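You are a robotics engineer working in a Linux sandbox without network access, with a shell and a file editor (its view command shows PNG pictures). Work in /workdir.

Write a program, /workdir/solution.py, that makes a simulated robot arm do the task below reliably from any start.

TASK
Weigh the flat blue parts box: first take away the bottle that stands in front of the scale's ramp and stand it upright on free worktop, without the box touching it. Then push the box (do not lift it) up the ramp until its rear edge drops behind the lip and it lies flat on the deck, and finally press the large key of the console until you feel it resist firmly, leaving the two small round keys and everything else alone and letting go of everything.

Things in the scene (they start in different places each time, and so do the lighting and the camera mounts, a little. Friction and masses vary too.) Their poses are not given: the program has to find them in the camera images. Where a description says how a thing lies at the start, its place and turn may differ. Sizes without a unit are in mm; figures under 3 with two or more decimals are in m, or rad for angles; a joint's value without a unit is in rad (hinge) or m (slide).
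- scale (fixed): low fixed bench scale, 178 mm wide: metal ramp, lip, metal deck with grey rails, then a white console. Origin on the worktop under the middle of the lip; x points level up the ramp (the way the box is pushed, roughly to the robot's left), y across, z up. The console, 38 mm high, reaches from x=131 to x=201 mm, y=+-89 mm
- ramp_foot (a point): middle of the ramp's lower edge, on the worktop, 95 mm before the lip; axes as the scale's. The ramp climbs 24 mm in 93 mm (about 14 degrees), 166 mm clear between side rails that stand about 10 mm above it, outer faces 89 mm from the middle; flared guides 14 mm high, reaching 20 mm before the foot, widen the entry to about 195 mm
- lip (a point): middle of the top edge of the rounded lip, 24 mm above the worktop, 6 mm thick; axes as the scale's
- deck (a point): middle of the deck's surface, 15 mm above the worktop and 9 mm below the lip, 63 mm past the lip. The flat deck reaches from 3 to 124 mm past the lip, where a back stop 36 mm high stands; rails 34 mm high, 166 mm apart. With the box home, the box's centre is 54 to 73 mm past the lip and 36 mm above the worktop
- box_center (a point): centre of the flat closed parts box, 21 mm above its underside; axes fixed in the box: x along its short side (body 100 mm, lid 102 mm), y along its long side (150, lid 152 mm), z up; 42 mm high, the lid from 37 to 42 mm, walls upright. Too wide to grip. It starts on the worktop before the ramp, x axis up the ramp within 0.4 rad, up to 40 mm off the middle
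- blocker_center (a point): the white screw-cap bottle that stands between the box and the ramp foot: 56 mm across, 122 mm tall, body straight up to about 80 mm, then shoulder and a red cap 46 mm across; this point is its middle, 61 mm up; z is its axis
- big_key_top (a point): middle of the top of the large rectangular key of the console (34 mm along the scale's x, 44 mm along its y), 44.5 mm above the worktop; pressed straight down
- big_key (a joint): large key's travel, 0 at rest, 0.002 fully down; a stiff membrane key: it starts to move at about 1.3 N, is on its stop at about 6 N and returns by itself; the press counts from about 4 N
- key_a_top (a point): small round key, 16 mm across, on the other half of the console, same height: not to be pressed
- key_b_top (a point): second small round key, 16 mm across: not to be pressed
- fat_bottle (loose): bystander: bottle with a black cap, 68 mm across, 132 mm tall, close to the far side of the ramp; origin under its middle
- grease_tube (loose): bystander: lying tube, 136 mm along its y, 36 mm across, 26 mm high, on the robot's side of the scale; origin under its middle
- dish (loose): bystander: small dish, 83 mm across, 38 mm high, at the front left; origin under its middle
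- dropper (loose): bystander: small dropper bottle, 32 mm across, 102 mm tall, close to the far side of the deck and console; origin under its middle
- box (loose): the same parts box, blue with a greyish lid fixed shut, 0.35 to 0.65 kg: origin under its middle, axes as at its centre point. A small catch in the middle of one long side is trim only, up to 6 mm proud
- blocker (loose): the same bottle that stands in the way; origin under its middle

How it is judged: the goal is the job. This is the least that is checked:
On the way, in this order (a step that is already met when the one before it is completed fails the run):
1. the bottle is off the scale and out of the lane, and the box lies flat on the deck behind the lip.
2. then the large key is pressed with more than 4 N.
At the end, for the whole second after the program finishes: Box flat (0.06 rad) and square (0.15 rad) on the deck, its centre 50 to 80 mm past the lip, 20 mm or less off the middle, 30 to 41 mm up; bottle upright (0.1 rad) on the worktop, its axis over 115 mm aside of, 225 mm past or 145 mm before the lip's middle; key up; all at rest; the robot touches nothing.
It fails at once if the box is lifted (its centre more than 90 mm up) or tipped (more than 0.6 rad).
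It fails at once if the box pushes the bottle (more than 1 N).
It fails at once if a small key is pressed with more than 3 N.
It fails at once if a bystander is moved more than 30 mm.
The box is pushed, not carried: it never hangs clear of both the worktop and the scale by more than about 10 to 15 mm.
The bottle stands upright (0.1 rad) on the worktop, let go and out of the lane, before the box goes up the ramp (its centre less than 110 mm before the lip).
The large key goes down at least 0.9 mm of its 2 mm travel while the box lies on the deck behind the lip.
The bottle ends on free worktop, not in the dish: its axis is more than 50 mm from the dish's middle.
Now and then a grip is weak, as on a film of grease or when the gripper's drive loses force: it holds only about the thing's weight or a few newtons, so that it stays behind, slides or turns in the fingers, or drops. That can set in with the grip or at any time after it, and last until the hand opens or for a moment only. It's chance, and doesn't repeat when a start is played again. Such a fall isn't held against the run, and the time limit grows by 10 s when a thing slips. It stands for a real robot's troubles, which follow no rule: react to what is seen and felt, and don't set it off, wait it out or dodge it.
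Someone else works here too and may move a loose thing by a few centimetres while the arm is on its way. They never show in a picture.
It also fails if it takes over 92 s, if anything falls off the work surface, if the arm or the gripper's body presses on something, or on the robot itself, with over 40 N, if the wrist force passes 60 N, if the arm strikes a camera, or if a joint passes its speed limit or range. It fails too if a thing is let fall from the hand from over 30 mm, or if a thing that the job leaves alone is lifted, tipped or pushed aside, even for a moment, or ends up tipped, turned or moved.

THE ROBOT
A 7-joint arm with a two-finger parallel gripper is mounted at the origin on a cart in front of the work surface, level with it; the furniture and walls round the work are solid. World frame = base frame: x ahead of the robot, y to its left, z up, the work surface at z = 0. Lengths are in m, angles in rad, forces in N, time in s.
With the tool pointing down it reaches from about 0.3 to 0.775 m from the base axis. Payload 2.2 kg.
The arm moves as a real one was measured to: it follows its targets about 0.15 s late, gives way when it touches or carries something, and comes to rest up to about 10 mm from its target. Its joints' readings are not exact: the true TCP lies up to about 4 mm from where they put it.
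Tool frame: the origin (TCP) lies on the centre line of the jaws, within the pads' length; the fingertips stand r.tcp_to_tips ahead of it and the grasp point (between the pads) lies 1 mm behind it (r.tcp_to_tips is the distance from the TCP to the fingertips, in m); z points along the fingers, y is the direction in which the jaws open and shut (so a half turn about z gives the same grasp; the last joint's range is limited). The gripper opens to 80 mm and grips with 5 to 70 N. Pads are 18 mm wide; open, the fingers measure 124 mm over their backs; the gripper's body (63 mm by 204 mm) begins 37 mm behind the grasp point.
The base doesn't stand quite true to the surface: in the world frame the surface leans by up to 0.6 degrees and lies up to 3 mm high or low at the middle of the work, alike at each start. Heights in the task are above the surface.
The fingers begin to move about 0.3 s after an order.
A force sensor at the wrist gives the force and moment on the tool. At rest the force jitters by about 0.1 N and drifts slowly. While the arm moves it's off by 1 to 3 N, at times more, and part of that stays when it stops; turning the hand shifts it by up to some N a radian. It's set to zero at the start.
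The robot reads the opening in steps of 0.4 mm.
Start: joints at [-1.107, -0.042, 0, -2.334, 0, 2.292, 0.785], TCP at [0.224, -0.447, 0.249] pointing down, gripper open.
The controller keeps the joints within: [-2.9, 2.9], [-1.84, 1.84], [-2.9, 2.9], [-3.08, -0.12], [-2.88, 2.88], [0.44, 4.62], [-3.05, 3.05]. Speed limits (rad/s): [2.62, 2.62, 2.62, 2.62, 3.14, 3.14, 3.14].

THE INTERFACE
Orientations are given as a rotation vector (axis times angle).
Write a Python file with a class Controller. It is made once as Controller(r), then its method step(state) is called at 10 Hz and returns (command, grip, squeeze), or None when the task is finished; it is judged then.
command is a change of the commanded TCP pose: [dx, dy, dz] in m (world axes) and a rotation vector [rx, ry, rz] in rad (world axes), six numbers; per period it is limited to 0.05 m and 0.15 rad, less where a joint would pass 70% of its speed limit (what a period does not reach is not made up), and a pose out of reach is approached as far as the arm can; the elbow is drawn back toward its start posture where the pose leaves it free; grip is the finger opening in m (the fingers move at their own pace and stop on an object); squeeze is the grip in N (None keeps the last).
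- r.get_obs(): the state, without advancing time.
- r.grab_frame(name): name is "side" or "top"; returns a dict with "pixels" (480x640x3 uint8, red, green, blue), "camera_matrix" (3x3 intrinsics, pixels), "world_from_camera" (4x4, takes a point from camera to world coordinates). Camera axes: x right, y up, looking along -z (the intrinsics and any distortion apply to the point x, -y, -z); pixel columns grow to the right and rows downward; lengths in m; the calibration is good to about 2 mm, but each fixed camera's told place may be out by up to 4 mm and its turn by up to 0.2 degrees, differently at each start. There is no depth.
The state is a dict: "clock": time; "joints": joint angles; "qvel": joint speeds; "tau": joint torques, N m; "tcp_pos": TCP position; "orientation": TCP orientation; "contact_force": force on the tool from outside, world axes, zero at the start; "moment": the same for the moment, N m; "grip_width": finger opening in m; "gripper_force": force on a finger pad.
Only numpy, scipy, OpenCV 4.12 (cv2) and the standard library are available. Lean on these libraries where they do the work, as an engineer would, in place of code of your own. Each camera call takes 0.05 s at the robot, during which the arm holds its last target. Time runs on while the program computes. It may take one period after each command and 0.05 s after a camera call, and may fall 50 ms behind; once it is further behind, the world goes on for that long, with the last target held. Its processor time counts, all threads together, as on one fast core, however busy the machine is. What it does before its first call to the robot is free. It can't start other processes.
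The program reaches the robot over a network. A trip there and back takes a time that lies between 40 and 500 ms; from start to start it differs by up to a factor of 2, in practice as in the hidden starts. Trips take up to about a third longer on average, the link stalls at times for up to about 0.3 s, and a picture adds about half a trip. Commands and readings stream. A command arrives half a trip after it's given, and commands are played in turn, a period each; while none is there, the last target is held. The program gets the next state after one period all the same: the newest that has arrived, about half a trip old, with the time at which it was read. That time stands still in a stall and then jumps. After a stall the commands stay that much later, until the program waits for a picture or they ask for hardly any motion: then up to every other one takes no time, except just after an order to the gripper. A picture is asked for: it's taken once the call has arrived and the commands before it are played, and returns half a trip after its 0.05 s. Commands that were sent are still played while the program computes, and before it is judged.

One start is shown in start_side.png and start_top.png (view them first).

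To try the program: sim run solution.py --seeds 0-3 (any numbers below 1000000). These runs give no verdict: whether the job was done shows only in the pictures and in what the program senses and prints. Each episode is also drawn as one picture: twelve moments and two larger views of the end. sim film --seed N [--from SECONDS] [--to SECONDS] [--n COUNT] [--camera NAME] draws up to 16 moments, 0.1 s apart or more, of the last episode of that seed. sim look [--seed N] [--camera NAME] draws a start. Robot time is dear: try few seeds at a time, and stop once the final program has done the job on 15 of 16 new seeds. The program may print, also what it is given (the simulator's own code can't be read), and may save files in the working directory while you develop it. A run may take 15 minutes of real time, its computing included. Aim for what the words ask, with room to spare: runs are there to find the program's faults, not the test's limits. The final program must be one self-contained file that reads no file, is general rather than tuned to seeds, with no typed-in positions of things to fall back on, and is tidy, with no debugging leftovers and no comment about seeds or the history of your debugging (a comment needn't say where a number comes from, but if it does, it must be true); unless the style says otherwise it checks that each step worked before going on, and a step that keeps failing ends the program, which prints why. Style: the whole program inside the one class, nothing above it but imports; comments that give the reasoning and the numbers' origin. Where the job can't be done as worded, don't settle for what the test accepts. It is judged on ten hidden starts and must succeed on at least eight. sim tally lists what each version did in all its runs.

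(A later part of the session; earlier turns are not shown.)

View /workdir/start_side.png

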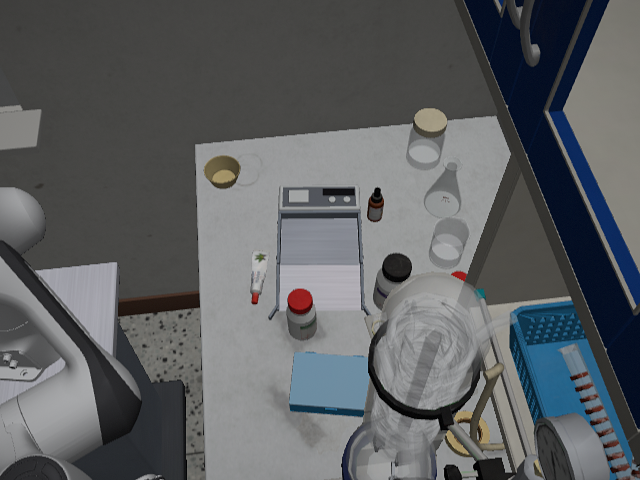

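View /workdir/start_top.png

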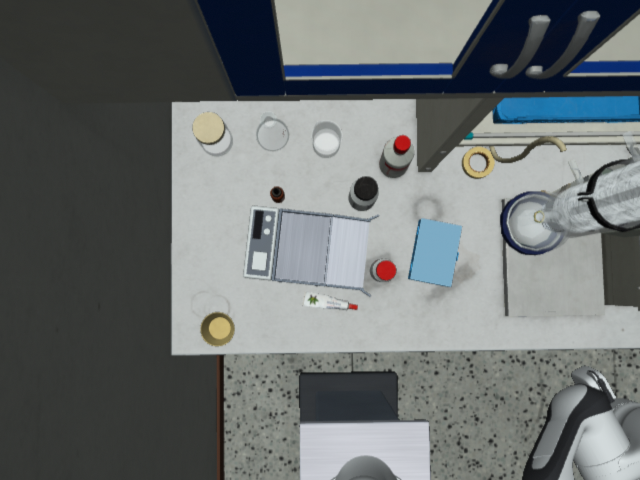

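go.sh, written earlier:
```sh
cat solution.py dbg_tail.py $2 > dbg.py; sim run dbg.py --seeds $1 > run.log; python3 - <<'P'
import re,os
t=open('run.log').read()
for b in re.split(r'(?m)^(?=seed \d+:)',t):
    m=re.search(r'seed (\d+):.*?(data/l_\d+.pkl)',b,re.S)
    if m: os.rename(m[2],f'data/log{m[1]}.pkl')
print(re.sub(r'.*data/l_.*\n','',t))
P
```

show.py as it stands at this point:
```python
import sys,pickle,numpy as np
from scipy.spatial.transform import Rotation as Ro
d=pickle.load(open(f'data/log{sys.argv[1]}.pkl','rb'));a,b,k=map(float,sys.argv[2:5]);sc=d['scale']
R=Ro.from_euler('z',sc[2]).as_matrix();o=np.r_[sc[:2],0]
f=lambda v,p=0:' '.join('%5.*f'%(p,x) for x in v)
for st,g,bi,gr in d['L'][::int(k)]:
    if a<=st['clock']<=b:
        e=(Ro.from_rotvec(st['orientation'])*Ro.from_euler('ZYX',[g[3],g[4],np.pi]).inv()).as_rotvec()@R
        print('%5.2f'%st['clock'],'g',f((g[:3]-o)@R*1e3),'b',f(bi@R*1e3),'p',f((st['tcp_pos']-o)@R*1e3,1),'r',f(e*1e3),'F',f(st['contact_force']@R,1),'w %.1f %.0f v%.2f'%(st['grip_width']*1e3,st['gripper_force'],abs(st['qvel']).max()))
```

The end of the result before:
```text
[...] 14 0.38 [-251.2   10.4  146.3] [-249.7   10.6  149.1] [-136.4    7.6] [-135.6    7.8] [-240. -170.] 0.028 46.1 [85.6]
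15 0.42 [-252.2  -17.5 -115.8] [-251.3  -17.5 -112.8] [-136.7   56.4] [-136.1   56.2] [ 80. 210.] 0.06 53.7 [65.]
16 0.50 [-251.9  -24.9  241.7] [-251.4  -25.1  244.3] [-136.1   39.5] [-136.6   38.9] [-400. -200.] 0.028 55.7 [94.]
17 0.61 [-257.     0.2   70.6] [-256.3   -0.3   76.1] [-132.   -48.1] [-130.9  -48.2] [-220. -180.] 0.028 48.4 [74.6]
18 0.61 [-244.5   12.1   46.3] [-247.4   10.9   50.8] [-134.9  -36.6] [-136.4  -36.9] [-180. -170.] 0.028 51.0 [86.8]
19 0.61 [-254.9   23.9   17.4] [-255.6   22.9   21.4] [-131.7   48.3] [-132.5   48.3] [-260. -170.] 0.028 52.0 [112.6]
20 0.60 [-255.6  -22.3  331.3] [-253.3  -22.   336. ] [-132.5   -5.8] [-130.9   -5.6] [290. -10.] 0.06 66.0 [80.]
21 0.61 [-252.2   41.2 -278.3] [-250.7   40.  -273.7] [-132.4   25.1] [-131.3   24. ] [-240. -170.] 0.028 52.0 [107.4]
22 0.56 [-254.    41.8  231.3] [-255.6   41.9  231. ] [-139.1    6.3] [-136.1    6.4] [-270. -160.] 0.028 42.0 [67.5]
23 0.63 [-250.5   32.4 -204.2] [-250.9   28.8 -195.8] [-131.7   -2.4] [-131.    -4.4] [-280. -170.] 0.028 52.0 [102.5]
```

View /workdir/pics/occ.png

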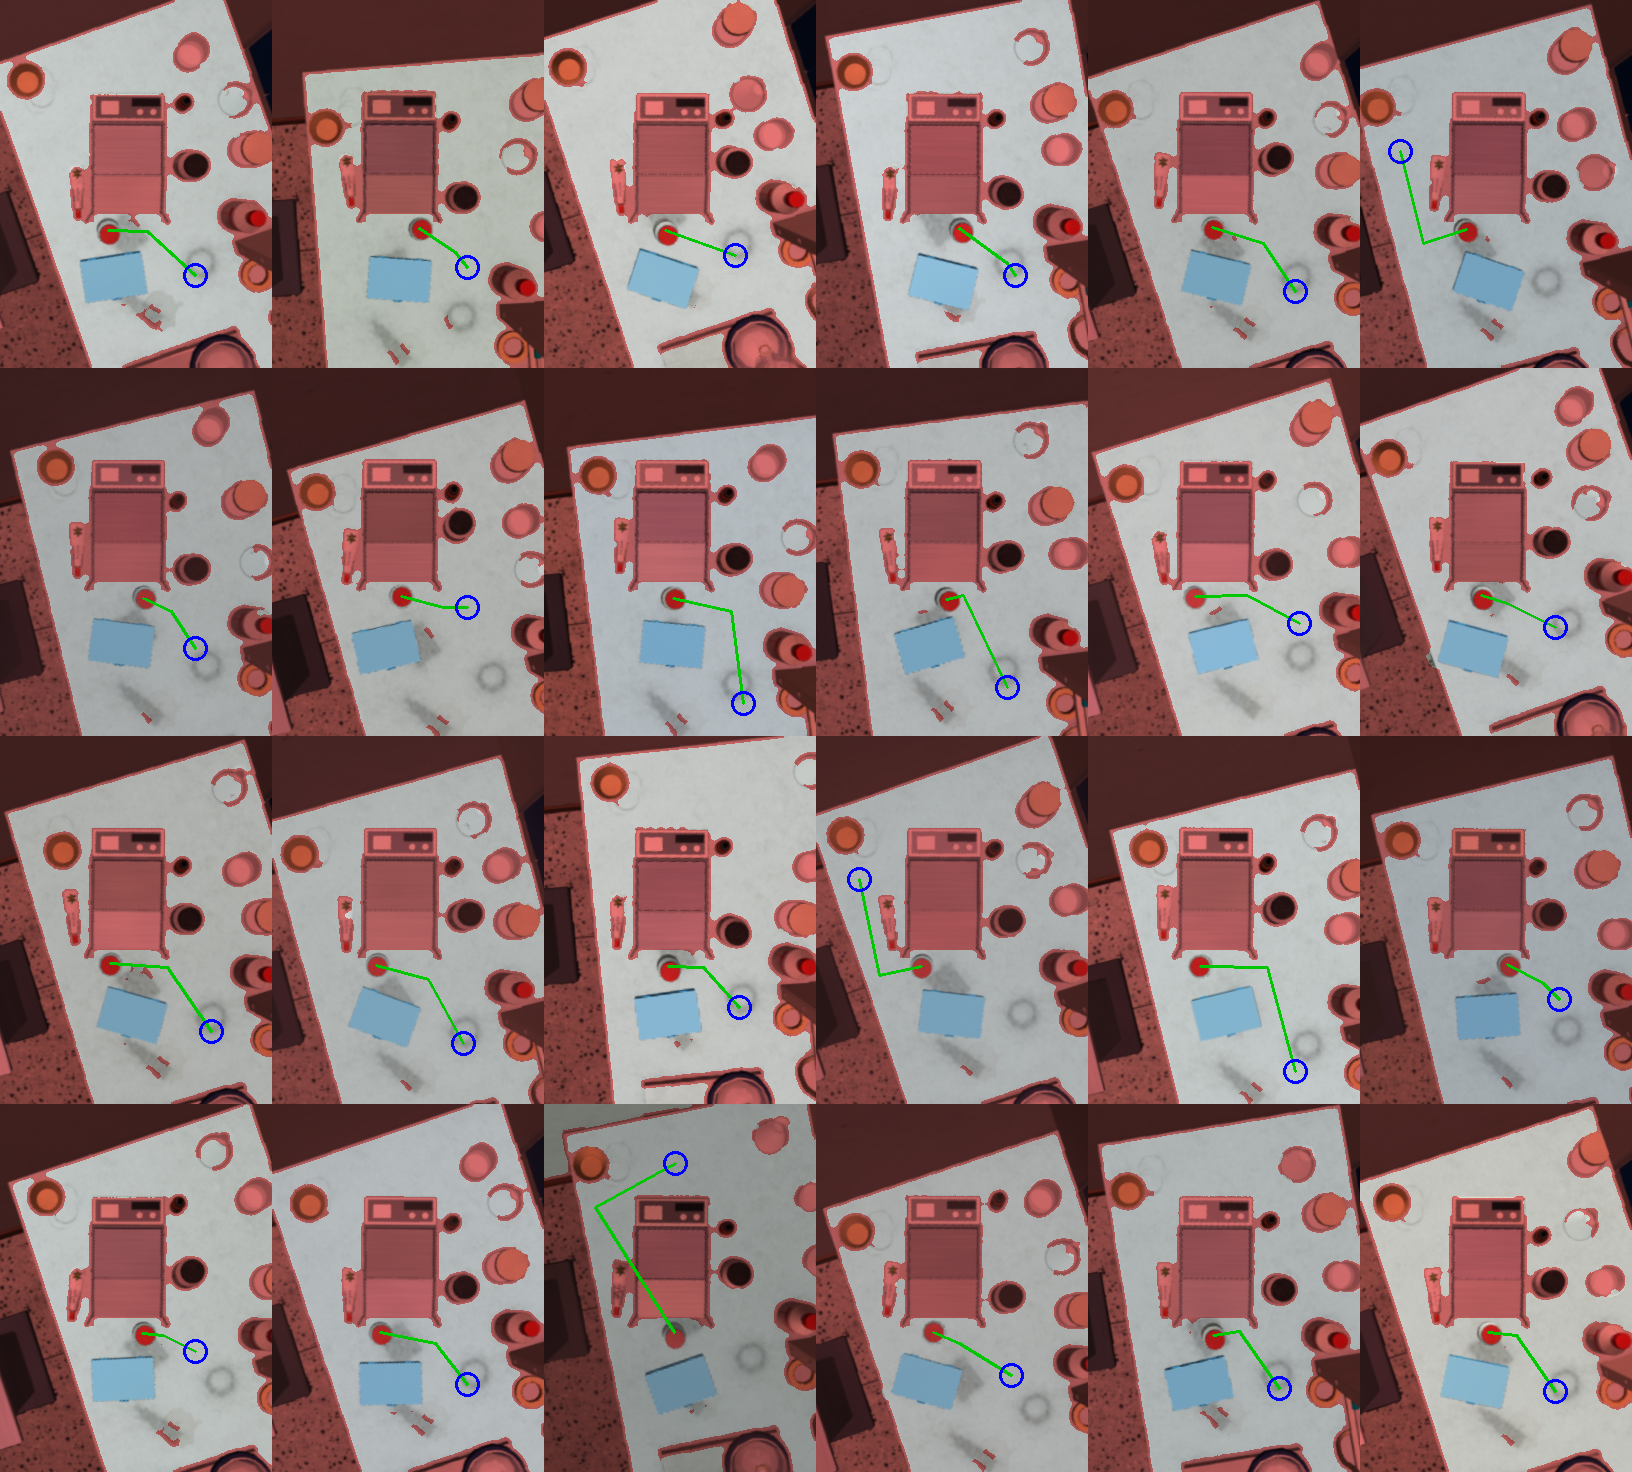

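```bash
cd /workdir; time bash go.sh 0; python3 show.py 0 0 99 3
```

```text
seed 0: ran (60.2 s, 0.23 s of it while the program computed)
  peaks (forces smoothed over 0.04 s; joint_speed as a share of its limit): {'wrist_N': 9.29, 'joint_speed': 0.39}
  printed:
    0.0 see_box top [-248.6   36.3  153. ] | tcp [-630.4  144.8]
    0.0 see_cap top [-136.8   48.7] | tcp [-630.4  144.8]
    4.7 see_cap side [-136.6   47.6] | tcp [-138.3   53.3]
    4.7 plan_carry  [-140.  -50.] [-250. -170.] 28.0 | tcp [-138.3   53.3]
    20.3 see_cap side None | tcp [-249.3 -181.2]
    23.5 see_box top [-248.7   36.7  151.2] | tcp [-265.   138.6]
    32.1 see_box top [-247.7    1.5  133.1] | tcp [-332.2    7.4]
    38.6 see_box top None | tcp [-235.2   20.5]
    38.6 see_box side None | tcp [-235.2   20.5]
    42.7 see_box top [-73.8   1.4  -7.7] | tcp [-139.8   20.1]
    42.7 see_box side None | tcp [-139.8   20.1]
    46.4 see_box top [  5.8  -1.7 -11.6] | tcp [-60.4  18.4]
    46.4 see_box side None | tcp [-60.4  18.4]
    49.7 see_box top [74.5 -2.   2.7] | tcp [ 8.7 19.1]
    49.7 see_box side None | tcp [ 8.7 19.1]
    54.2 see_box top [73.2 -1.1  3.3] | tcp [163.6  45.3]
    54.2 see_box side [74.2 -1.4  8.4] | tcp [163.6  45.3]
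seed 0 drawn, picture: /workdir/pics/film_27_0.png
1 run

 0.00 g  -624   144   248 b     0     0     0 p -630.4 144.8 248.3 r     2    -2   -29 F   0.0   0.0   0.0 w 80.5 0 v0.00
 0.78 g  -569   133   241 b     0     0     0 p -627.4 143.7 246.9 r     5    -3  -281 F  -1.2   1.7   1.1 w 80.5 0 v0.14
 1.09 g  -495   118   232 b     0     0     0 p -574.7 128.1 235.7 r    34   -12  -412 F  -0.5   0.8  -0.1 w 80.1 0 v0.56
 1.39 g  -421   104   224 b     0     0     0 p -497.5 114.9 229.1 r    40    -0  -419 F   0.8   1.8  -0.3 w 80.1 0 v0.68
 1.69 g  -347    90   215 b     0     0     0 p -423.4 102.2 220.7 r    35     6  -419 F  -1.7   1.3  -0.9 w 80.1 0 v0.63
 1.98 g  -273    75   206 b     0     0     0 p -351.3  89.8 213.6 r    28    12  -429 F  -2.7   1.9   0.2 w 80.1 0 v0.60
 2.29 g  -198    61   197 b     0     0     0 p -276.1  81.2 209.9 r     9    17  -420 F  -1.4   1.3   0.8 w 80.1 0 v0.59
 2.59 g  -143    50   191 b     0     0     0 p -202.4  69.7 202.4 r     2     5  -338 F  -4.4   2.9   0.3 w 80.1 0 v0.62
 2.89 g  -137    49   190 b     0     0     0 p -144.8  58.2 194.3 r     9    -7   -93 F  -4.4   0.7   0.6 w 80.1 0 v0.32
 3.18 g  -137    49   190 b     0     0     0 p -138.2  53.5 191.1 r    13    -7   -27 F  -4.5   1.1  -0.3 w 80.1 0 v0.09
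 3.48 g  -137    49   190 b     0     0     0 p -138.3  53.3 191.2 r    12    -7   -22 F  -3.9   1.4   0.1 w 80.1 0 v0.10
 3.79 g  -137    49   190 b     0     0     0 p -138.4  53.3 191.2 r    12    -7   -22 F  -4.0   1.2   0.0 w 80.1 0 v0.08
 4.09 g  -137    49   190 b     0     0     0 p -138.3  53.3 191.2 r    12    -7   -21 F  -3.9   1.4  -0.1 w 80.1 0 v0.07
 4.39 g  -137    49   190 b     0     0     0 p -138.3  53.3 191.2 r    12    -7   -21 F  -4.1   1.1   0.0 w 80.1 0 v0.07
 4.68 g  -137    49   184 b     0     0     0 p -138.3  53.3 191.2 r    12    -7   -21 F  -4.2   1.5   0.3 w 80.1 0 v0.06
 5.14 g  -137    48   151 b     0     0     0 p -138.3  53.7 188.6 r    16    -7   -21 F  -4.9   2.2  -0.5 w 80.1 0 v0.11
 5.43 g  -137    48   145 b     0     0     0 p -138.7  53.3 156.7 r    23    -7   -14 F  -4.0   1.5  -0.8 w 80.1 0 v0.31
 5.73 g  -137    48   145 b     0     0     0 p -138.1  51.5 143.9 r    21    -8   -11 F  -4.1   0.5   0.7 w 80.1 0 v0.04
 6.03 g  -137    48   145 b     0     0     0 p -137.8  50.9 144.3 r    20    -8   -11 F  -4.0   1.0   0.0 w 80.1 0 v0.04
 6.33 g  -137    48   145 b     0     0     0 p -138.0  50.9 144.2 r    20    -6   -11 F  -4.1   1.1  -0.1 w 80.1 0 v0.03
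 6.64 g  -137    48   145 b     0     0     0 p -138.1  50.9 144.2 r    19    -5   -10 F  -4.1   1.0   0.1 w 80.1 0 v0.03
 6.94 g  -137    48   145 b     0     0     0 p -138.2  50.8 144.1 r    19    -4   -10 F  -3.9   1.2  -0.1 w 80.1 0 v0.03
 7.23 g  -137    48   145 b     2    -3     1 p -138.3  50.8 144.1 r    19    -3   -10 F  -3.9   1.1  -0.0 w 80.1 0 v0.03
 7.53 g  -137    48   145 b     2    -3     1 p -137.4  49.0 145.6 r    15    -4    -9 F  -3.6   1.1   0.0 w 80.1 0 v0.04
 7.83 g  -137    48   140 b     2    -3     1 p -136.7  47.6 146.7 r    12    -4    -9 F  -4.0   1.2   0.2 w 80.1 0 v0.02
 8.12 g  -137    48   120 b     2    -3     1 p -136.9  48.0 145.3 r    14    -3    -9 F  -4.1   1.5   0.6 w 80.1 0 v0.05
 8.43 g  -137    48   110 b     2    -3     1 p -137.0  48.8 126.9 r    21    -3    -9 F  -5.1   1.7   0.1 w 80.1 0 v0.20
 8.74 g  -137    48   110 b     2    -3     1 p -136.9  48.7 112.8 r    21    -4   -10 F  -4.2   0.9  -0.1 w 80.1 0 v0.03
 9.03 g  -137    48   110 b     2    -4    -2 p -136.8  48.3 112.7 r    19    -4   -10 F  -4.1   1.0   0.3 w 80.1 0 v0.01
 9.33 g  -137    48   110 b     2    -4    -2 p -136.8  48.2 111.7 r    18    -4   -10 F  -4.0   1.0  -0.1 w 80.1 0 v0.02
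 9.62 g  -137    48   110 b     2    -4    -2 p -136.9  48.2 111.2 r    18    -3    -9 F  -3.9   1.0   0.4 w 80.1 0 v0.01
 9.94 g  -137    48   110 b     2    -4    -2 p -136.9  48.1 111.2 r    18    -3    -9 F  -4.0   1.0  -0.1 w 60.9 0 v0.01
10.23 g  -137    48   110 b     2    -4    -2 p -136.8  48.0 111.3 r    17    -3    -9 F  -4.1   1.2   0.8 w 45.7 40 v0.01
10.53 g  -137    48   124 b     2    -4    -2 p -136.8  48.0 111.2 r    17    -2    -9 F  -3.9   1.1   1.0 w 45.7 40 v0.01
10.84 g  -137    48   138 b     2    -4    -2 p -136.1  45.3 113.2 r    11    -4    -9 F  -4.7   1.1  -2.8 w 45.7 40 v0.05
11.14 g  -137    48   138 b     2    -4    -2 p -134.4  39.4 128.2 r   -10    -9    -9 F  -4.5   1.9  -1.1 w 45.7 40 v0.11
11.44 g  -137    42   138 b     2    -4    -2 p -134.6  39.9 131.4 r    -9    -8    76 F  -4.3   1.1  -2.0 w 45.7 40 v0.01
11.72 g  -137    23   138 b     2    -4    -2 p -136.2  39.3 131.4 r   -10    -6   365 F  -4.6   1.0  -1.1 w 45.7 40 v0.29
12.04 g  -138     2   138 b     2    -4    -2 p -139.3  26.5 138.4 r   -23    -1   465 F  -4.2   1.8  -1.9 w 45.7 40 v0.99
12.34 g  -139   -19   138 b     2    -4    -2 p -140.7   6.1 137.7 r   -23     3   475 F  -2.1   1.9  -1.6 w 45.7 40 v1.03
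12.63 g  -140   -40   138 b     2    -4    -2 p -141.3 -14.4 137.3 r   -23     4   485 F  -1.8   3.1  -0.7 w 45.7 40 v1.03
12.93 g  -140   -50   138 b     2    -4    -2 p -142.1 -34.8 137.4 r   -22     3   317 F  -1.8   1.6  -2.0 w 45.7 40 v1.03
13.23 g  -155   -66   138 b     2    -4    -2 p -142.0 -49.8 136.1 r   -19     3    72 F  -0.8   1.4  -2.1 w 45.7 40 v0.45
13.53 g  -185   -99   138 b     2    -4    -2 p -149.5 -60.1 136.9 r   -21     8    18 F   0.9   2.8  -2.5 w 45.7 40 v0.17
13.83 g  -215  -132   138 b     2    -4    -2 p -180.9 -89.9 138.5 r   -25    13   -11 F  -2.3   2.3  -1.6 w 45.7 40 v0.35
14.13 g  -242  -162   138 b     2    -4    -2 p -211.7 -122.3 138.0 r   -25    22   -13 F  -0.5   1.8  -1.8 w 45.7 40 v0.40
14.43 g  -250  -170   136 b     2    -4    -2 p -241.1 -153.4 138.0 r   -24    26   -13 F  -0.9   1.6  -3.0 w 45.7 40 v0.40
14.72 g  -250  -170   122 b     2    -4    -2 p -252.1 -169.7 135.1 r   -18    21   -13 F  -1.6   1.1  -1.4 w 45.7 40 v0.10
15.03 g  -250  -170   120 b     2    -4    -2 p -249.5 -167.9 123.7 r    -3    16   -10 F  -1.3   1.8  -2.0 w 45.7 40 v0.08
15.33 g  -250  -170   120 b     2    -4    -2 p -249.4 -168.0 117.4 r     4    11   -12 F  -0.7   1.8  -1.9 w 45.7 40 v0.03
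15.63 g  -250  -170   120 b     2    -4    -2 p -248.7 -168.7 117.9 r     3     5   -13 F  -0.8   1.3  -1.7 w 45.7 40 v0.03
15.94 g  -250  -170   120 b     2    -4    -2 p -248.2 -168.7 117.7 r     3     0   -13 F  -0.6   1.6  -1.7 w 45.7 40 v0.03
16.24 g  -250  -170   120 b     2    -4    -2 p -248.1 -168.7 117.7 r     3    -1   -11 F  -0.9   1.6  -1.5 w 45.7 40 v0.02
16.53 g  -250  -170   120 b     2    -4    -2 p -248.2 -168.8 117.6 r     4    -2    -8 F  -0.9   1.8  -1.4 w 45.7 40 v0.02
16.84 g  -250  -170   120 b     0    -5     1 p -248.2 -168.8 117.6 r     4    -2    -6 F  -0.6   1.4  -1.8 w 45.7 40 v0.02
17.14 g  -250  -170   120 b     0    -5     1 p -249.9 -170.8 119.4 r    -1    -2    -6 F  -0.3   1.3  -1.1 w 45.7 40 v0.03
17.43 g  -250  -170   117 b     0    -5     1 p -249.9 -171.1 119.7 r    -1    -3    -5 F  -1.0   1.5  -2.0 w 45.7 40 v0.01
17.74 g  -250  -170   113 b     0    -5     1 p -250.0 -170.9 119.1 r    -0    -3    -3 F  -1.2   1.9  -1.5 w 45.7 40 v0.01
18.04 g  -250  -170   109 b     0    -5     1 p -250.0 -169.4 114.5 r     7    -3    -2 F  -0.9   1.6  -1.5 w 45.7 40 v0.02
18.34 g  -250  -170   106 b     0    -5     1 p -250.1 -169.4 113.9 r     7    -3    -1 F  -1.0   1.3   2.1 w 45.7 40 v0.01
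18.64 g  -250  -170   106 b     0    -5     1 p -250.2 -169.5 113.8 r     7    -4    -1 F  -1.2   1.7   4.5 w 45.7 40 v0.01
18.93 g  -250  -170   106 b     0    -5     1 p -250.4 -168.4 110.2 r    12    -3     1 F  -0.8   1.2  -0.0 w 58.2 0 v0.05
19.23 g  -250  -170   106 b     0    -5     1 p -250.2 -168.6 108.6 r    14    -3     2 F  -0.5   1.8   0.5 w 79.8 0 v0.01
19.52 g  -250  -170   110 b     0    -5     1 p -250.2 -168.7 108.7 r    14    -3     3 F  -0.9   1.3   0.0 w 80.1 0 v0.00
19.84 g  -250  -170   148 b     0    -5     1 p -250.2 -169.4 109.3 r    12    -3     3 F  -1.1   2.0  -0.8 w 80.1 0 v0.04
20.13 g  -250  -170   186 b     0    -5     1 p -249.7 -180.0 130.0 r   -17    -4     4 F  -1.7   0.1  -1.2 w 80.1 0 v0.21
20.64 g  -251  -152   189 b     0    -5     1 p -249.4 -178.0 189.6 r   -16    -8    -3 F  -1.2   1.0  -0.5 w 80.1 0 v0.02
20.94 g  -254   -87   185 b     0    -5     1 p -250.4 -166.8 183.1 r     6    -5   -35 F  -2.5   1.0  -0.3 w 79.0 0 v0.39
21.25 g  -257   -15   180 b     0    -5     1 p -253.2 -106.1 178.6 r    43    -2   -60 F  -0.2  -0.6   0.7 w 51.8 0 v1.01
21.55 g  -261    57   175 b     0    -5     1 p -256.0 -30.0 174.4 r    49    -4   -63 F  -0.5   4.3   0.7 w 49.9 0 v0.91
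21.84 g  -264   122   171 b     0    -5     1 p -258.8  39.6 169.3 r    50    -5   -61 F   0.2  -0.2   1.3 w 49.9 0 v0.80
22.15 g  -265   140   165 b     0    -5     1 p -261.9 110.0 165.1 r    49    -7   -35 F  -0.9   2.6  -1.1 w 49.9 0 v0.59
22.45 g  -265   140   120 b     0    -5     1 p -263.1 135.7 168.5 r    29   -10   -21 F  -0.8   2.2   0.3 w 49.9 0 v0.08
22.75 g  -265   140    75 b     0    -5     1 p -263.5 139.4 158.5 r    17   -10   -20 F  -0.9   2.3   1.7 w 49.9 0 v0.42
23.04 g  -265   140    70 b     0    -5     1 p -264.8 143.5 107.9 r    15    -5   -21 F  -1.7   2.4   0.5 w 49.9 0 v0.71
23.35 g  -265   140    70 b     0    -5     1 p -265.2 141.2  71.3 r    19    -2   -21 F  -0.6   1.6  -0.6 w 49.9 0 v0.15
23.87 g  -265   140    64 b     0    -5     1 p -265.0 138.5  71.0 r    16    -2   -21 F  -0.9   2.1   0.1 w 49.9 0 v0.00
24.06 g  -265   140    41 b     0    -5     1 p -265.0 138.5  71.0 r    16    -2   -21 F  -1.1   1.8   0.1 w 49.9 0 v0.01
24.48 g  -265   140    28 b     0    -5     1 p -265.4 140.4  59.8 r    16    -1   -21 F  -1.4   2.0   0.5 w 49.9 0 v0.09
24.76 g  -262   125    28 b     0    -5     1 p -265.8 142.0  43.6 r    16     1   -21 F  -1.6   2.6  -0.6 w 49.9 0 v0.30
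25.07 g  -262   113    28 b     0    -5     1 p -265.4 135.9  31.7 r    13     2   -20 F  -0.7   1.5  -0.4 w 49.9 0 v0.13
25.38 g  -262   102    28 b     0    -5     1 p -263.3 118.5  33.9 r    -9    -0   -17 F  -0.9   5.0   2.4 w 49.9 2 v0.10
25.66 g  -262    91    28 b     0    -5     1 p -262.3 109.6  33.4 r   -15    -1   -16 F  -0.9   4.2   1.0 w 49.9 1 v0.11
25.78 g  -262    84    28 b     0    -5     1 p -262.0 105.0  33.4 r   -15    -1   -16 F  -0.6   3.8   1.3 w 49.9 1 v0.11
26.27 g  -262    84    28 b     0    -5     1 p -260.8  87.2  33.6 r   -16    -2   -16 F  -1.5   4.2   1.6 w 49.9 1 v0.11
26.57 g  -262    84    28 b    -1    -4    -4 p -260.5  82.6  32.9 r   -14    -1   -16 F  -1.4   2.9   1.2 w 49.9 1 v0.01
26.87 g  -262    84    28 b    -1    -4    -4 p -261.1  83.7  30.3 r    -9    -1   -17 F  -1.3   3.0  -0.0 w 49.9 0 v0.08
27.17 g  -262    86    28 b    -1    -4    -4 p -261.6  83.4  26.8 r    -4    -1   -19 F  -1.2   1.7   0.1 w 49.9 0 v0.00
27.46 g  -264    97    28 b    -1    -4    -4 p -261.6  83.3  26.8 r    -4    -1   -19 F  -1.1   1.7  -0.1 w 49.9 0 v0.00
27.77 g  -264    99    41 b    -1    -4    -4 p -263.2  91.9  23.3 r    11     0   -19 F  -0.9   2.1   0.2 w 49.9 0 v0.07
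28.07 g  -264    99    90 b    -1    -4    -4 p -263.5  92.3  26.0 r     7     0   -19 F  -1.1   1.7   0.3 w 49.9 0 v0.16
28.37 g  -264    99   143 b    -1    -4    -4 p -262.6  83.8  66.6 r   -16    -4   -19 F  -0.5   2.4   0.3 w 49.9 0 v0.65
28.42 g  -264    99   170 b    -1    -4    -4 p -262.4  83.3  76.8 r   -16    -4   -19 F  -2.1   3.1   1.4 w 49.9 0 v0.67
28.98 g  -271    89   170 b    -1    -4    -4 p -262.3  90.6 147.2 r   -10   -10  -187 F   0.3   1.2  -0.2 w 49.9 0 v0.21
29.27 g  -285    69   170 b    -1    -4    -4 p -263.2  90.5 163.4 r   -13   -13  -489 F  -1.2   2.1   0.6 w 49.9 0 v0.41
29.57 g  -300    50   170 b    -1    -4    -4 p -274.9  80.5 168.9 r   -22   -19  -601 F  -1.8   3.1  -0.4 w 72.2 0 v1.16
29.87 g  -314    30   170 b    -1    -4    -4 p -289.4  61.6 168.8 r   -24   -18  -619 F  -2.2   2.1  -0.7 w 80.1 0 v1.22
30.15 g  -327    12   170 b    -1    -4    -4 p -303.3  42.6 168.4 r   -24   -15  -609 F  -3.9   3.0   0.7 w 80.1 0 v1.22
30.48 g  -331     8   165 b    -1    -4    -4 p -319.6  21.7 168.6 r   -26    -6  -327 F  -4.0   2.3  -0.4 w 80.1 0 v1.22
30.77 g  -331     8   120 b    -1    -4    -4 p -331.3   7.5 167.4 r   -22    -0   -80 F  -3.8   2.0   0.0 w 80.1 0 v0.54
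31.07 g  -331     8    75 b    -1    -4    -4 p -330.9   9.9 152.3 r     6    -0   -19 F  -4.7   1.4   0.9 w 80.1 0 v0.25
31.37 g  -331     8    70 b    -1    -4    -4 p -331.5  12.9  98.7 r    23     5   -12 F  -4.8   1.8  -0.6 w 80.1 0 v0.51
31.68 g  -331     8    70 b    -1    -4    -4 p -332.1   9.9  65.8 r    21     8   -10 F  -4.0   0.7  -0.4 w 80.1 0 v0.05
31.82 g  -331     8    70 b    -1    -4    -4 p -332.3   7.8  66.6 r    17     8   -10 F  -3.9   0.1   0.3 w 80.1 0 v0.02
32.59 g  -330    10    70 b    -1    -4    -4 p -332.1   7.4  66.8 r    17     6     4 F  -4.4   0.9   0.2 w 80.1 0 v0.00
32.89 g  -330    11    64 b    -1    -4    -4 p -332.1   7.4  66.8 r    17     6     9 F  -4.3   0.9   0.4 w 80.1 0 v0.00
33.18 g  -330    11    41 b    -1    -4    -4 p -331.7   9.5  64.5 r    21     5    10 F  -3.5   0.2   1.2 w 80.1 0 v0.06
33.48 g  -330    11    28 b    -1    -4    -4 p -331.5  13.5  43.1 r    23     6    10 F  -2.9   0.9   0.2 w 80.1 0 v0.22
33.79 g  -330    11    28 b    -1    -4    -4 p -331.6  13.0  26.9 r    20     6    10 F  -4.5   0.3   0.3 w 80.1 0 v0.05
34.08 g  -330    11    28 b     1    -5    -3 p -331.6  11.7  26.9 r    18     6    10 F  -4.1   0.5   0.3 w 80.1 0 v0.01
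34.39 g  -326    11    28 b     1    -5    -3 p -329.7  10.2  27.6 r    16     5    13 F  -4.4   0.9   0.2 w 80.1 0 v0.01
34.69 g  -314    13    28 b     1    -5    -3 p -329.6  10.2  27.6 r    16     4    13 F  -4.6   0.7   0.1 w 80.1 0 v0.00
34.99 g  -302    14    28 b     1    -5    -3 p -320.6   9.5  27.5 r    15    -2    28 F  -4.5   0.7  -0.7 w 80.1 0 v0.07
35.29 g  -290    15    28 b     1    -5    -3 p -309.8   9.5  27.2 r    16    -5    43 F  -6.5   1.9   2.1 w 80.1 1 v0.10
35.58 g  -278    16    28 b     1    -5    -3 p -299.7   9.6  26.9 r    17    -5    47 F  -6.7  -0.1   2.1 w 80.1 1 v0.15
35.88 g  -267    17    28 b     1    -5    -3 p -287.3  10.4  26.4 r    19    -4    48 F  -6.7   1.1   2.4 w 80.1 1 v0.14
36.19 g  -255    18    28 b     1    -5    -3 p -275.2  11.2  25.9 r    19    -4    49 F  -6.5   1.7   2.1 w 80.1 1 v0.15
36.49 g  -243    19    28 b     1    -5    -3 p -263.2  12.1  25.7 r    18    -3    49 F  -6.8   0.9   2.4 w 80.1 1 v0.15
36.78 g  -235    20    28 b     1    -5    -3 p -251.6  13.0  25.5 r    18    -3    44 F  -6.0   1.4   2.4 w 80.1 1 v0.15
37.08 g  -235    20    28 b     1    -5    -3 p -239.7  14.0  25.5 r    18    -2    23 F  -6.7   1.0   2.7 w 80.1 1 v0.14
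37.39 g  -235    20    28 b     2     1    -1 p -236.5  14.5  25.4 r    19    -2    17 F  -5.3   0.4   0.3 w 80.1 0 v0.00
37.68 g  -235    20    28 b     2     1    -1 p -236.3  16.0  24.6 r    20    -2    16 F  -5.6   0.1   1.0 w 80.1 1 v0.06
37.99 g  -235    20    28 b     3     3     4 p -235.8  17.9  23.6 r    18    -2    12 F  -5.0   0.1   0.4 w 80.1 1 v0.00
38.29 g  -235    20    28 b     3     3     4 p -235.6  18.5  24.3 r    18    -2    12 F  -4.8   0.7  -0.9 w 80.1 1 v0.05
38.59 g  -231    20    28 b     3     3     4 p -235.2  20.5  27.2 r    16    -2    10 F  -5.0   0.3  -0.3 w 80.1 0 v0.01
39.21 g  -219    20    28 b     3     3     4 p -233.0  20.7  27.3 r    16    -2     9 F  -5.9   1.4  -0.4 w 80.1 1 v0.06
39.50 g  -207    20    28 b     3     3     4 p -220.5  22.2  27.3 r    16    -2    10 F  -5.6   1.6  -0.4 w 80.1 1 v0.09
39.81 g  -195    20    28 b     3     3     4 p -209.0  23.8  27.4 r    16    -1     9 F  -6.6   1.5  -1.0 w 80.1 1 v0.08
40.10 g  -184    20    28 b     3     3     4 p -198.6  24.9  27.8 r    15    -1     7 F  -6.6   1.6  -1.6 w 80.1 1 v0.08
40.40 g  -172    20    28 b     3     3     4 p -186.5  25.1  28.8 r    11    -2     7 F  -6.0   1.3  -1.3 w 80.1 1 v0.08
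40.70 g  -160    20    28 b     3     3     4 p -174.8  25.2  30.0 r     7    -3     6 F  -6.9   0.5  -1.2 w 80.1 1 v0.08
41.01 g  -148    20    28 b     3     3     4 p -162.6  25.4  31.4 r     2    -5     6 F  -5.8   1.2  -1.5 w 80.1 1 v0.08
41.31 g  -140    20    28 b     3     3     4 p -150.8  25.6  32.9 r    -2    -7     5 F  -5.4   0.6  -1.7 w 80.1 1 v0.08
41.61 g  -140    20    28 b     3     3     4 p -141.5  25.8  33.7 r    -6    -8     5 F  -5.5   1.0  -1.0 w 80.1 1 v0.01
41.91 g  -140    20    28 b     5    -3    -2 p -141.4  25.5  33.6 r    -6    -8     5 F  -6.2   2.7   0.5 w 80.1 1 v0.03
42.20 g  -140    20    28 b     5    -3    -2 p -139.9  20.5  30.3 r    -8    -8     5 F  -5.8   2.1   1.6 w 80.1 1 v0.02
42.51 g  -140    20    28 b     5    -3    -4 p -139.9  20.3  30.1 r    -7    -8     5 F  -6.3   2.0   1.8 w 80.1 1 v0.00
43.10 g  -132    20    30 b     5    -3    -4 p -139.8  20.0  29.4 r    -7    -8     5 F  -6.8   1.8   2.5 w 80.1 1 v0.00
43.41 g  -121    20    32 b     5    -3    -4 p -135.4  19.1  29.5 r    -9    -9     4 F  -6.6   1.4  -0.1 w 80.1 1 v0.07
43.71 g  -110    20    34 b     5    -3    -4 p -122.2  19.1  29.6 r   -11   -10     5 F  -6.0   0.4  -1.6 w 80.1 1 v0.07
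44.01 g   -98    20    36 b     5    -3    -4 p -111.6  18.7  31.6 r   -11   -11     4 F  -7.1   1.3  -0.5 w 80.1 1 v0.06
44.30 g   -87    20    39 b     5    -3    -4 p -103.6  18.1  33.6 r   -11   -11     3 F  -7.4   1.3  -0.2 w 80.1 2 v0.06
44.61 g   -75    20    41 b     5    -3    -4 p -91.8  17.6  36.6 r   -11   -12     3 F  -8.2   0.5   1.8 w 80.1 2 v0.07
44.90 g   -64    20    43 b     5    -3    -4 p -81.2  17.3  39.4 r   -11   -12     3 F  -7.4   1.2   2.4 w 80.1 2 v0.07
45.21 g   -60    20    44 b     5    -3    -4 p -69.6  17.4  42.4 r   -11   -13     2 F  -8.7   1.1   2.6 w 80.1 2 v0.07
45.50 g   -60    20    44 b     7    -1    -5 p -62.5  17.4  44.5 r   -11   -13     2 F  -8.2   1.3   2.6 w 80.1 2 v0.01
45.81 g   -60    20    44 b     7    -1    -5 p -62.3  17.5  44.5 r   -11   -13     1 F  -9.1   0.7   3.3 w 80.1 2 v0.03
46.11 g   -60    20    44 b     8     1    -5 p -61.0  18.1  44.5 r   -11   -13    -1 F  -8.7   0.5   3.7 w 80.1 2 v0.00
46.41 g   -56    20    44 b     8     1    -5 p -60.4  18.4  44.5 r   -11   -13    -2 F  -8.9   0.5   4.6 w 80.1 3 v0.02
47.06 g   -44    20    44 b     8     1    -5 p -58.4  18.8  44.7 r   -12   -14    -4 F -10.9   1.2   6.2 w 80.1 3 v0.05
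47.36 g   -32    20    44 b     8     1    -5 p -39.7  23.9  43.9 r   -12   -18     6 F  -2.9   0.9  -0.2 w 80.1 0 v0.12
47.66 g   -20    20    44 b     8     1    -5 p -28.8  23.5  42.0 r   -10   -17     5 F  -5.3   1.3  -1.1 w 80.1 0 v0.06
47.96 g    -8    20    44 b     8     1    -5 p -16.7  23.6  41.6 r    -9   -17     5 F  -4.2   0.7  -0.3 w 80.1 0 v0.07
48.26 g     4    20    44 b     8     1    -5 p  -4.7  23.5  41.8 r    -9   -18     5 F  -5.1   0.6  -0.2 w 80.1 0 v0.07
48.56 g     8    20    44 b     8     1    -5 p   6.6  23.4  42.0 r    -8   -18     4 F  -5.2   1.7  -0.2 w 80.1 1 v0.08
48.86 g     8    20    44 b     4    -2    -3 p  12.3  23.3  41.9 r    -8   -18     4 F  -4.9   1.4   0.5 w 80.1 0 v0.00
49.16 g     8    20    44 b     4    -2    -3 p  11.7  21.8  42.6 r    -9   -18     3 F  -3.9   1.3   0.1 w 80.1 0 v0.03
49.45 g     8    20    44 b     1    -2    -2 p  10.9  20.3  43.3 r   -10   -17     1 F  -3.8   1.2   0.4 w 80.1 0 v0.01
50.08 g     1    20    45 b     1    -2    -2 p   8.6  19.0  43.2 r   -10   -16    -3 F  -4.1   0.9  -0.3 w 80.1 0 v0.00
50.38 g   -10    20    46 b     1    -2    -2 p   4.3  17.1  42.9 r   -10   -14   -11 F  -3.7   0.4  -0.1 w 80.1 0 v0.05
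50.67 g   -10    20    72 b     1    -2    -2 p  -7.5  14.7  40.4 r    -4    -9   -20 F  -3.5   1.5  -0.3 w 80.1 0 v0.02
50.97 g   -10    20   124 b     1    -2    -2 p  -5.3  10.4  59.3 r   -13   -15   -20 F  -3.1   1.4  -0.0 w 80.1 0 v0.26
51.27 g   -10    20   150 b     1    -2    -2 p  -4.1   8.8 102.3 r   -14   -17   -19 F  -3.3   0.2   1.1 w 80.1 0 v0.40
51.57 g    23    25   150 b     1    -2    -2 p  -5.5  12.0 144.2 r   -11   -16   -19 F  -3.5   1.2   0.6 w 80.1 0 v0.14
51.88 g    88    34   150 b     1    -2    -2 p   8.6  20.5 147.8 r    -8   -20     1 F  -5.6   1.8  -0.0 w 76.0 0 v0.17
52.16 g   148    43   150 b     1    -2    -2 p  68.6  35.8 153.3 r   -11   -33    12 F  -3.2   1.4  -0.0 w 48.4 0 v0.38
52.48 g   164    45   145 b     1    -2    -2 p 134.2  45.0 151.5 r    -7   -34    12 F  -4.8   0.8   1.0 w 17.0 0 v0.44
52.77 g   164    45   100 b     1    -2    -2 p 162.8  46.7 148.0 r    -2   -29     9 F  -2.6   0.9   0.0 w 0.4 0 v0.10
53.08 g   164    45    70 b     1    -2    -2 p 157.2  50.1 116.4 r    26    -4     5 F  -4.7   2.2   1.6 w 0.4 0 v0.32
53.38 g   164    45    70 b     1    -2    -2 p 157.4  49.3  70.1 r    31    -3     3 F  -3.6   1.7  -1.4 w 0.4 0 v0.17
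53.67 g   164    45    70 b     4    -4    -1 p 160.7  46.2  69.2 r    24    -7     3 F  -3.7   1.0   0.4 w 0.4 0 v0.01
53.98 g   164    45    70 b     4    -4    -1 p 161.2  45.8  69.7 r    22    -7     4 F  -4.7   0.9  -0.5 w 0.4 0 v0.03
54.62 g   164    45    68 b     4    -4    -1 p 163.2  44.9  71.3 r    16    -7     7 F  -4.2   1.2   0.3 w 0.4 0 v0.00
54.92 g   164    45    64 b     4    -4    -1 p 162.7  45.2  69.9 r    17    -5     7 F  -4.0   1.1  -0.2 w 0.4 0 v0.02
55.23 g   164    45    61 b     4    -4    -1 p 161.7  46.1  66.2 r    21    -1     7 F  -4.1   1.1   0.0 w 0.4 0 v0.02
55.52 g   164    45    57 b     4    -4    -1 p 161.4  46.3  63.0 r    22     2     7 F  -4.1   1.2   0.4 w 0.4 0 v0.02
55.83 g   164    45    54 b     4    -4    -1 p 161.3  46.2  59.4 r    22     3     8 F  -3.8   1.0   0.0 w 0.4 0 v0.03
56.12 g   164    45    50 b     4    -4    -1 p 161.3  46.1  56.1 r    21     4     8 F  -4.0   0.9   0.4 w 0.4 0 v0.02
56.42 g   164    45    46 b     4    -4    -1 p 161.2  46.1  52.7 r    21     4     8 F  -4.7   1.7   2.1 w 0.4 1 v0.01
56.73 g   164    45    43 b     4    -4    -1 p 161.2  46.1  52.0 r    20     5     8 F  -5.0   1.8   4.0 w 0.4 2 v0.01
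57.02 g   164    45    39 b     4    -4    -1 p 161.2  46.2  50.9 r    20     5     8 F  -4.9   2.7   6.1 w 0.4 3 v0.01
57.32 g   164    45    39 b     4    -4    -1 p 161.2  46.2  50.7 r    19     5     9 F  -5.6   3.4   9.0 w 0.4 4 v0.00
57.61 g   164    45    39 b     4    -4    -1 p 161.2  46.2  50.7 r    19     5     9 F  -5.8   3.0   8.8 w 0.4 4 v0.00
57.92 g   164    45    44 b     4    -4    -1 p 161.2  46.2  50.7 r    19     5     9 F  -5.9   3.2   9.2 w 0.4 4 v0.00
58.23 g   164    45    85 b     4    -4    -1 p 161.4  46.0  50.9 r    18     5     9 F  -8.1   5.7   7.4 w 0.4 4 v0.00
58.52 g   164    45   136 b     4    -4    -1 p 169.6  36.9  73.0 r    -7   -17     9 F  -5.5   2.3  -0.9 w 0.4 0 v0.28
58.82 g   164    45   150 b     4    -4    -1 p 171.9  34.3 131.0 r   -13   -20    10 F  -3.8   1.2   3.1 w 0.4 0 v0.30

real	1m18.145s
user	0m0.070s
sys	0m0.022s
```

View /workdir/pics/film_27_0.png

```bash
cd /workdir; cat > fr.py <<'E'
import sys,pickle,numpy as np,cv2
d=pickle.load(open(f'data/log{sys.argv[1]}.pkl','rb'));ims=[]
for f in d['F'][2:]:
    v=(f['pixels'][100:480,150:550] if f['name']=='side' else f['pixels'][60:440,170:570])[...,::-1].copy()
    cv2.putText(v,'%.1f'%f['t'],(5,20),0,.7,(0,255,0),2);ims.append(v)
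ims=ims[:16]
while len(ims)%4: ims.append(ims[0]*0)
cv2.imwrite('pics/fr.png',np.vstack([np.hstack(ims[k:k+4]) for k in range(0,len(ims),4)]))
E
python3 fr.py 0
```

View /workdir/pics/fr.png

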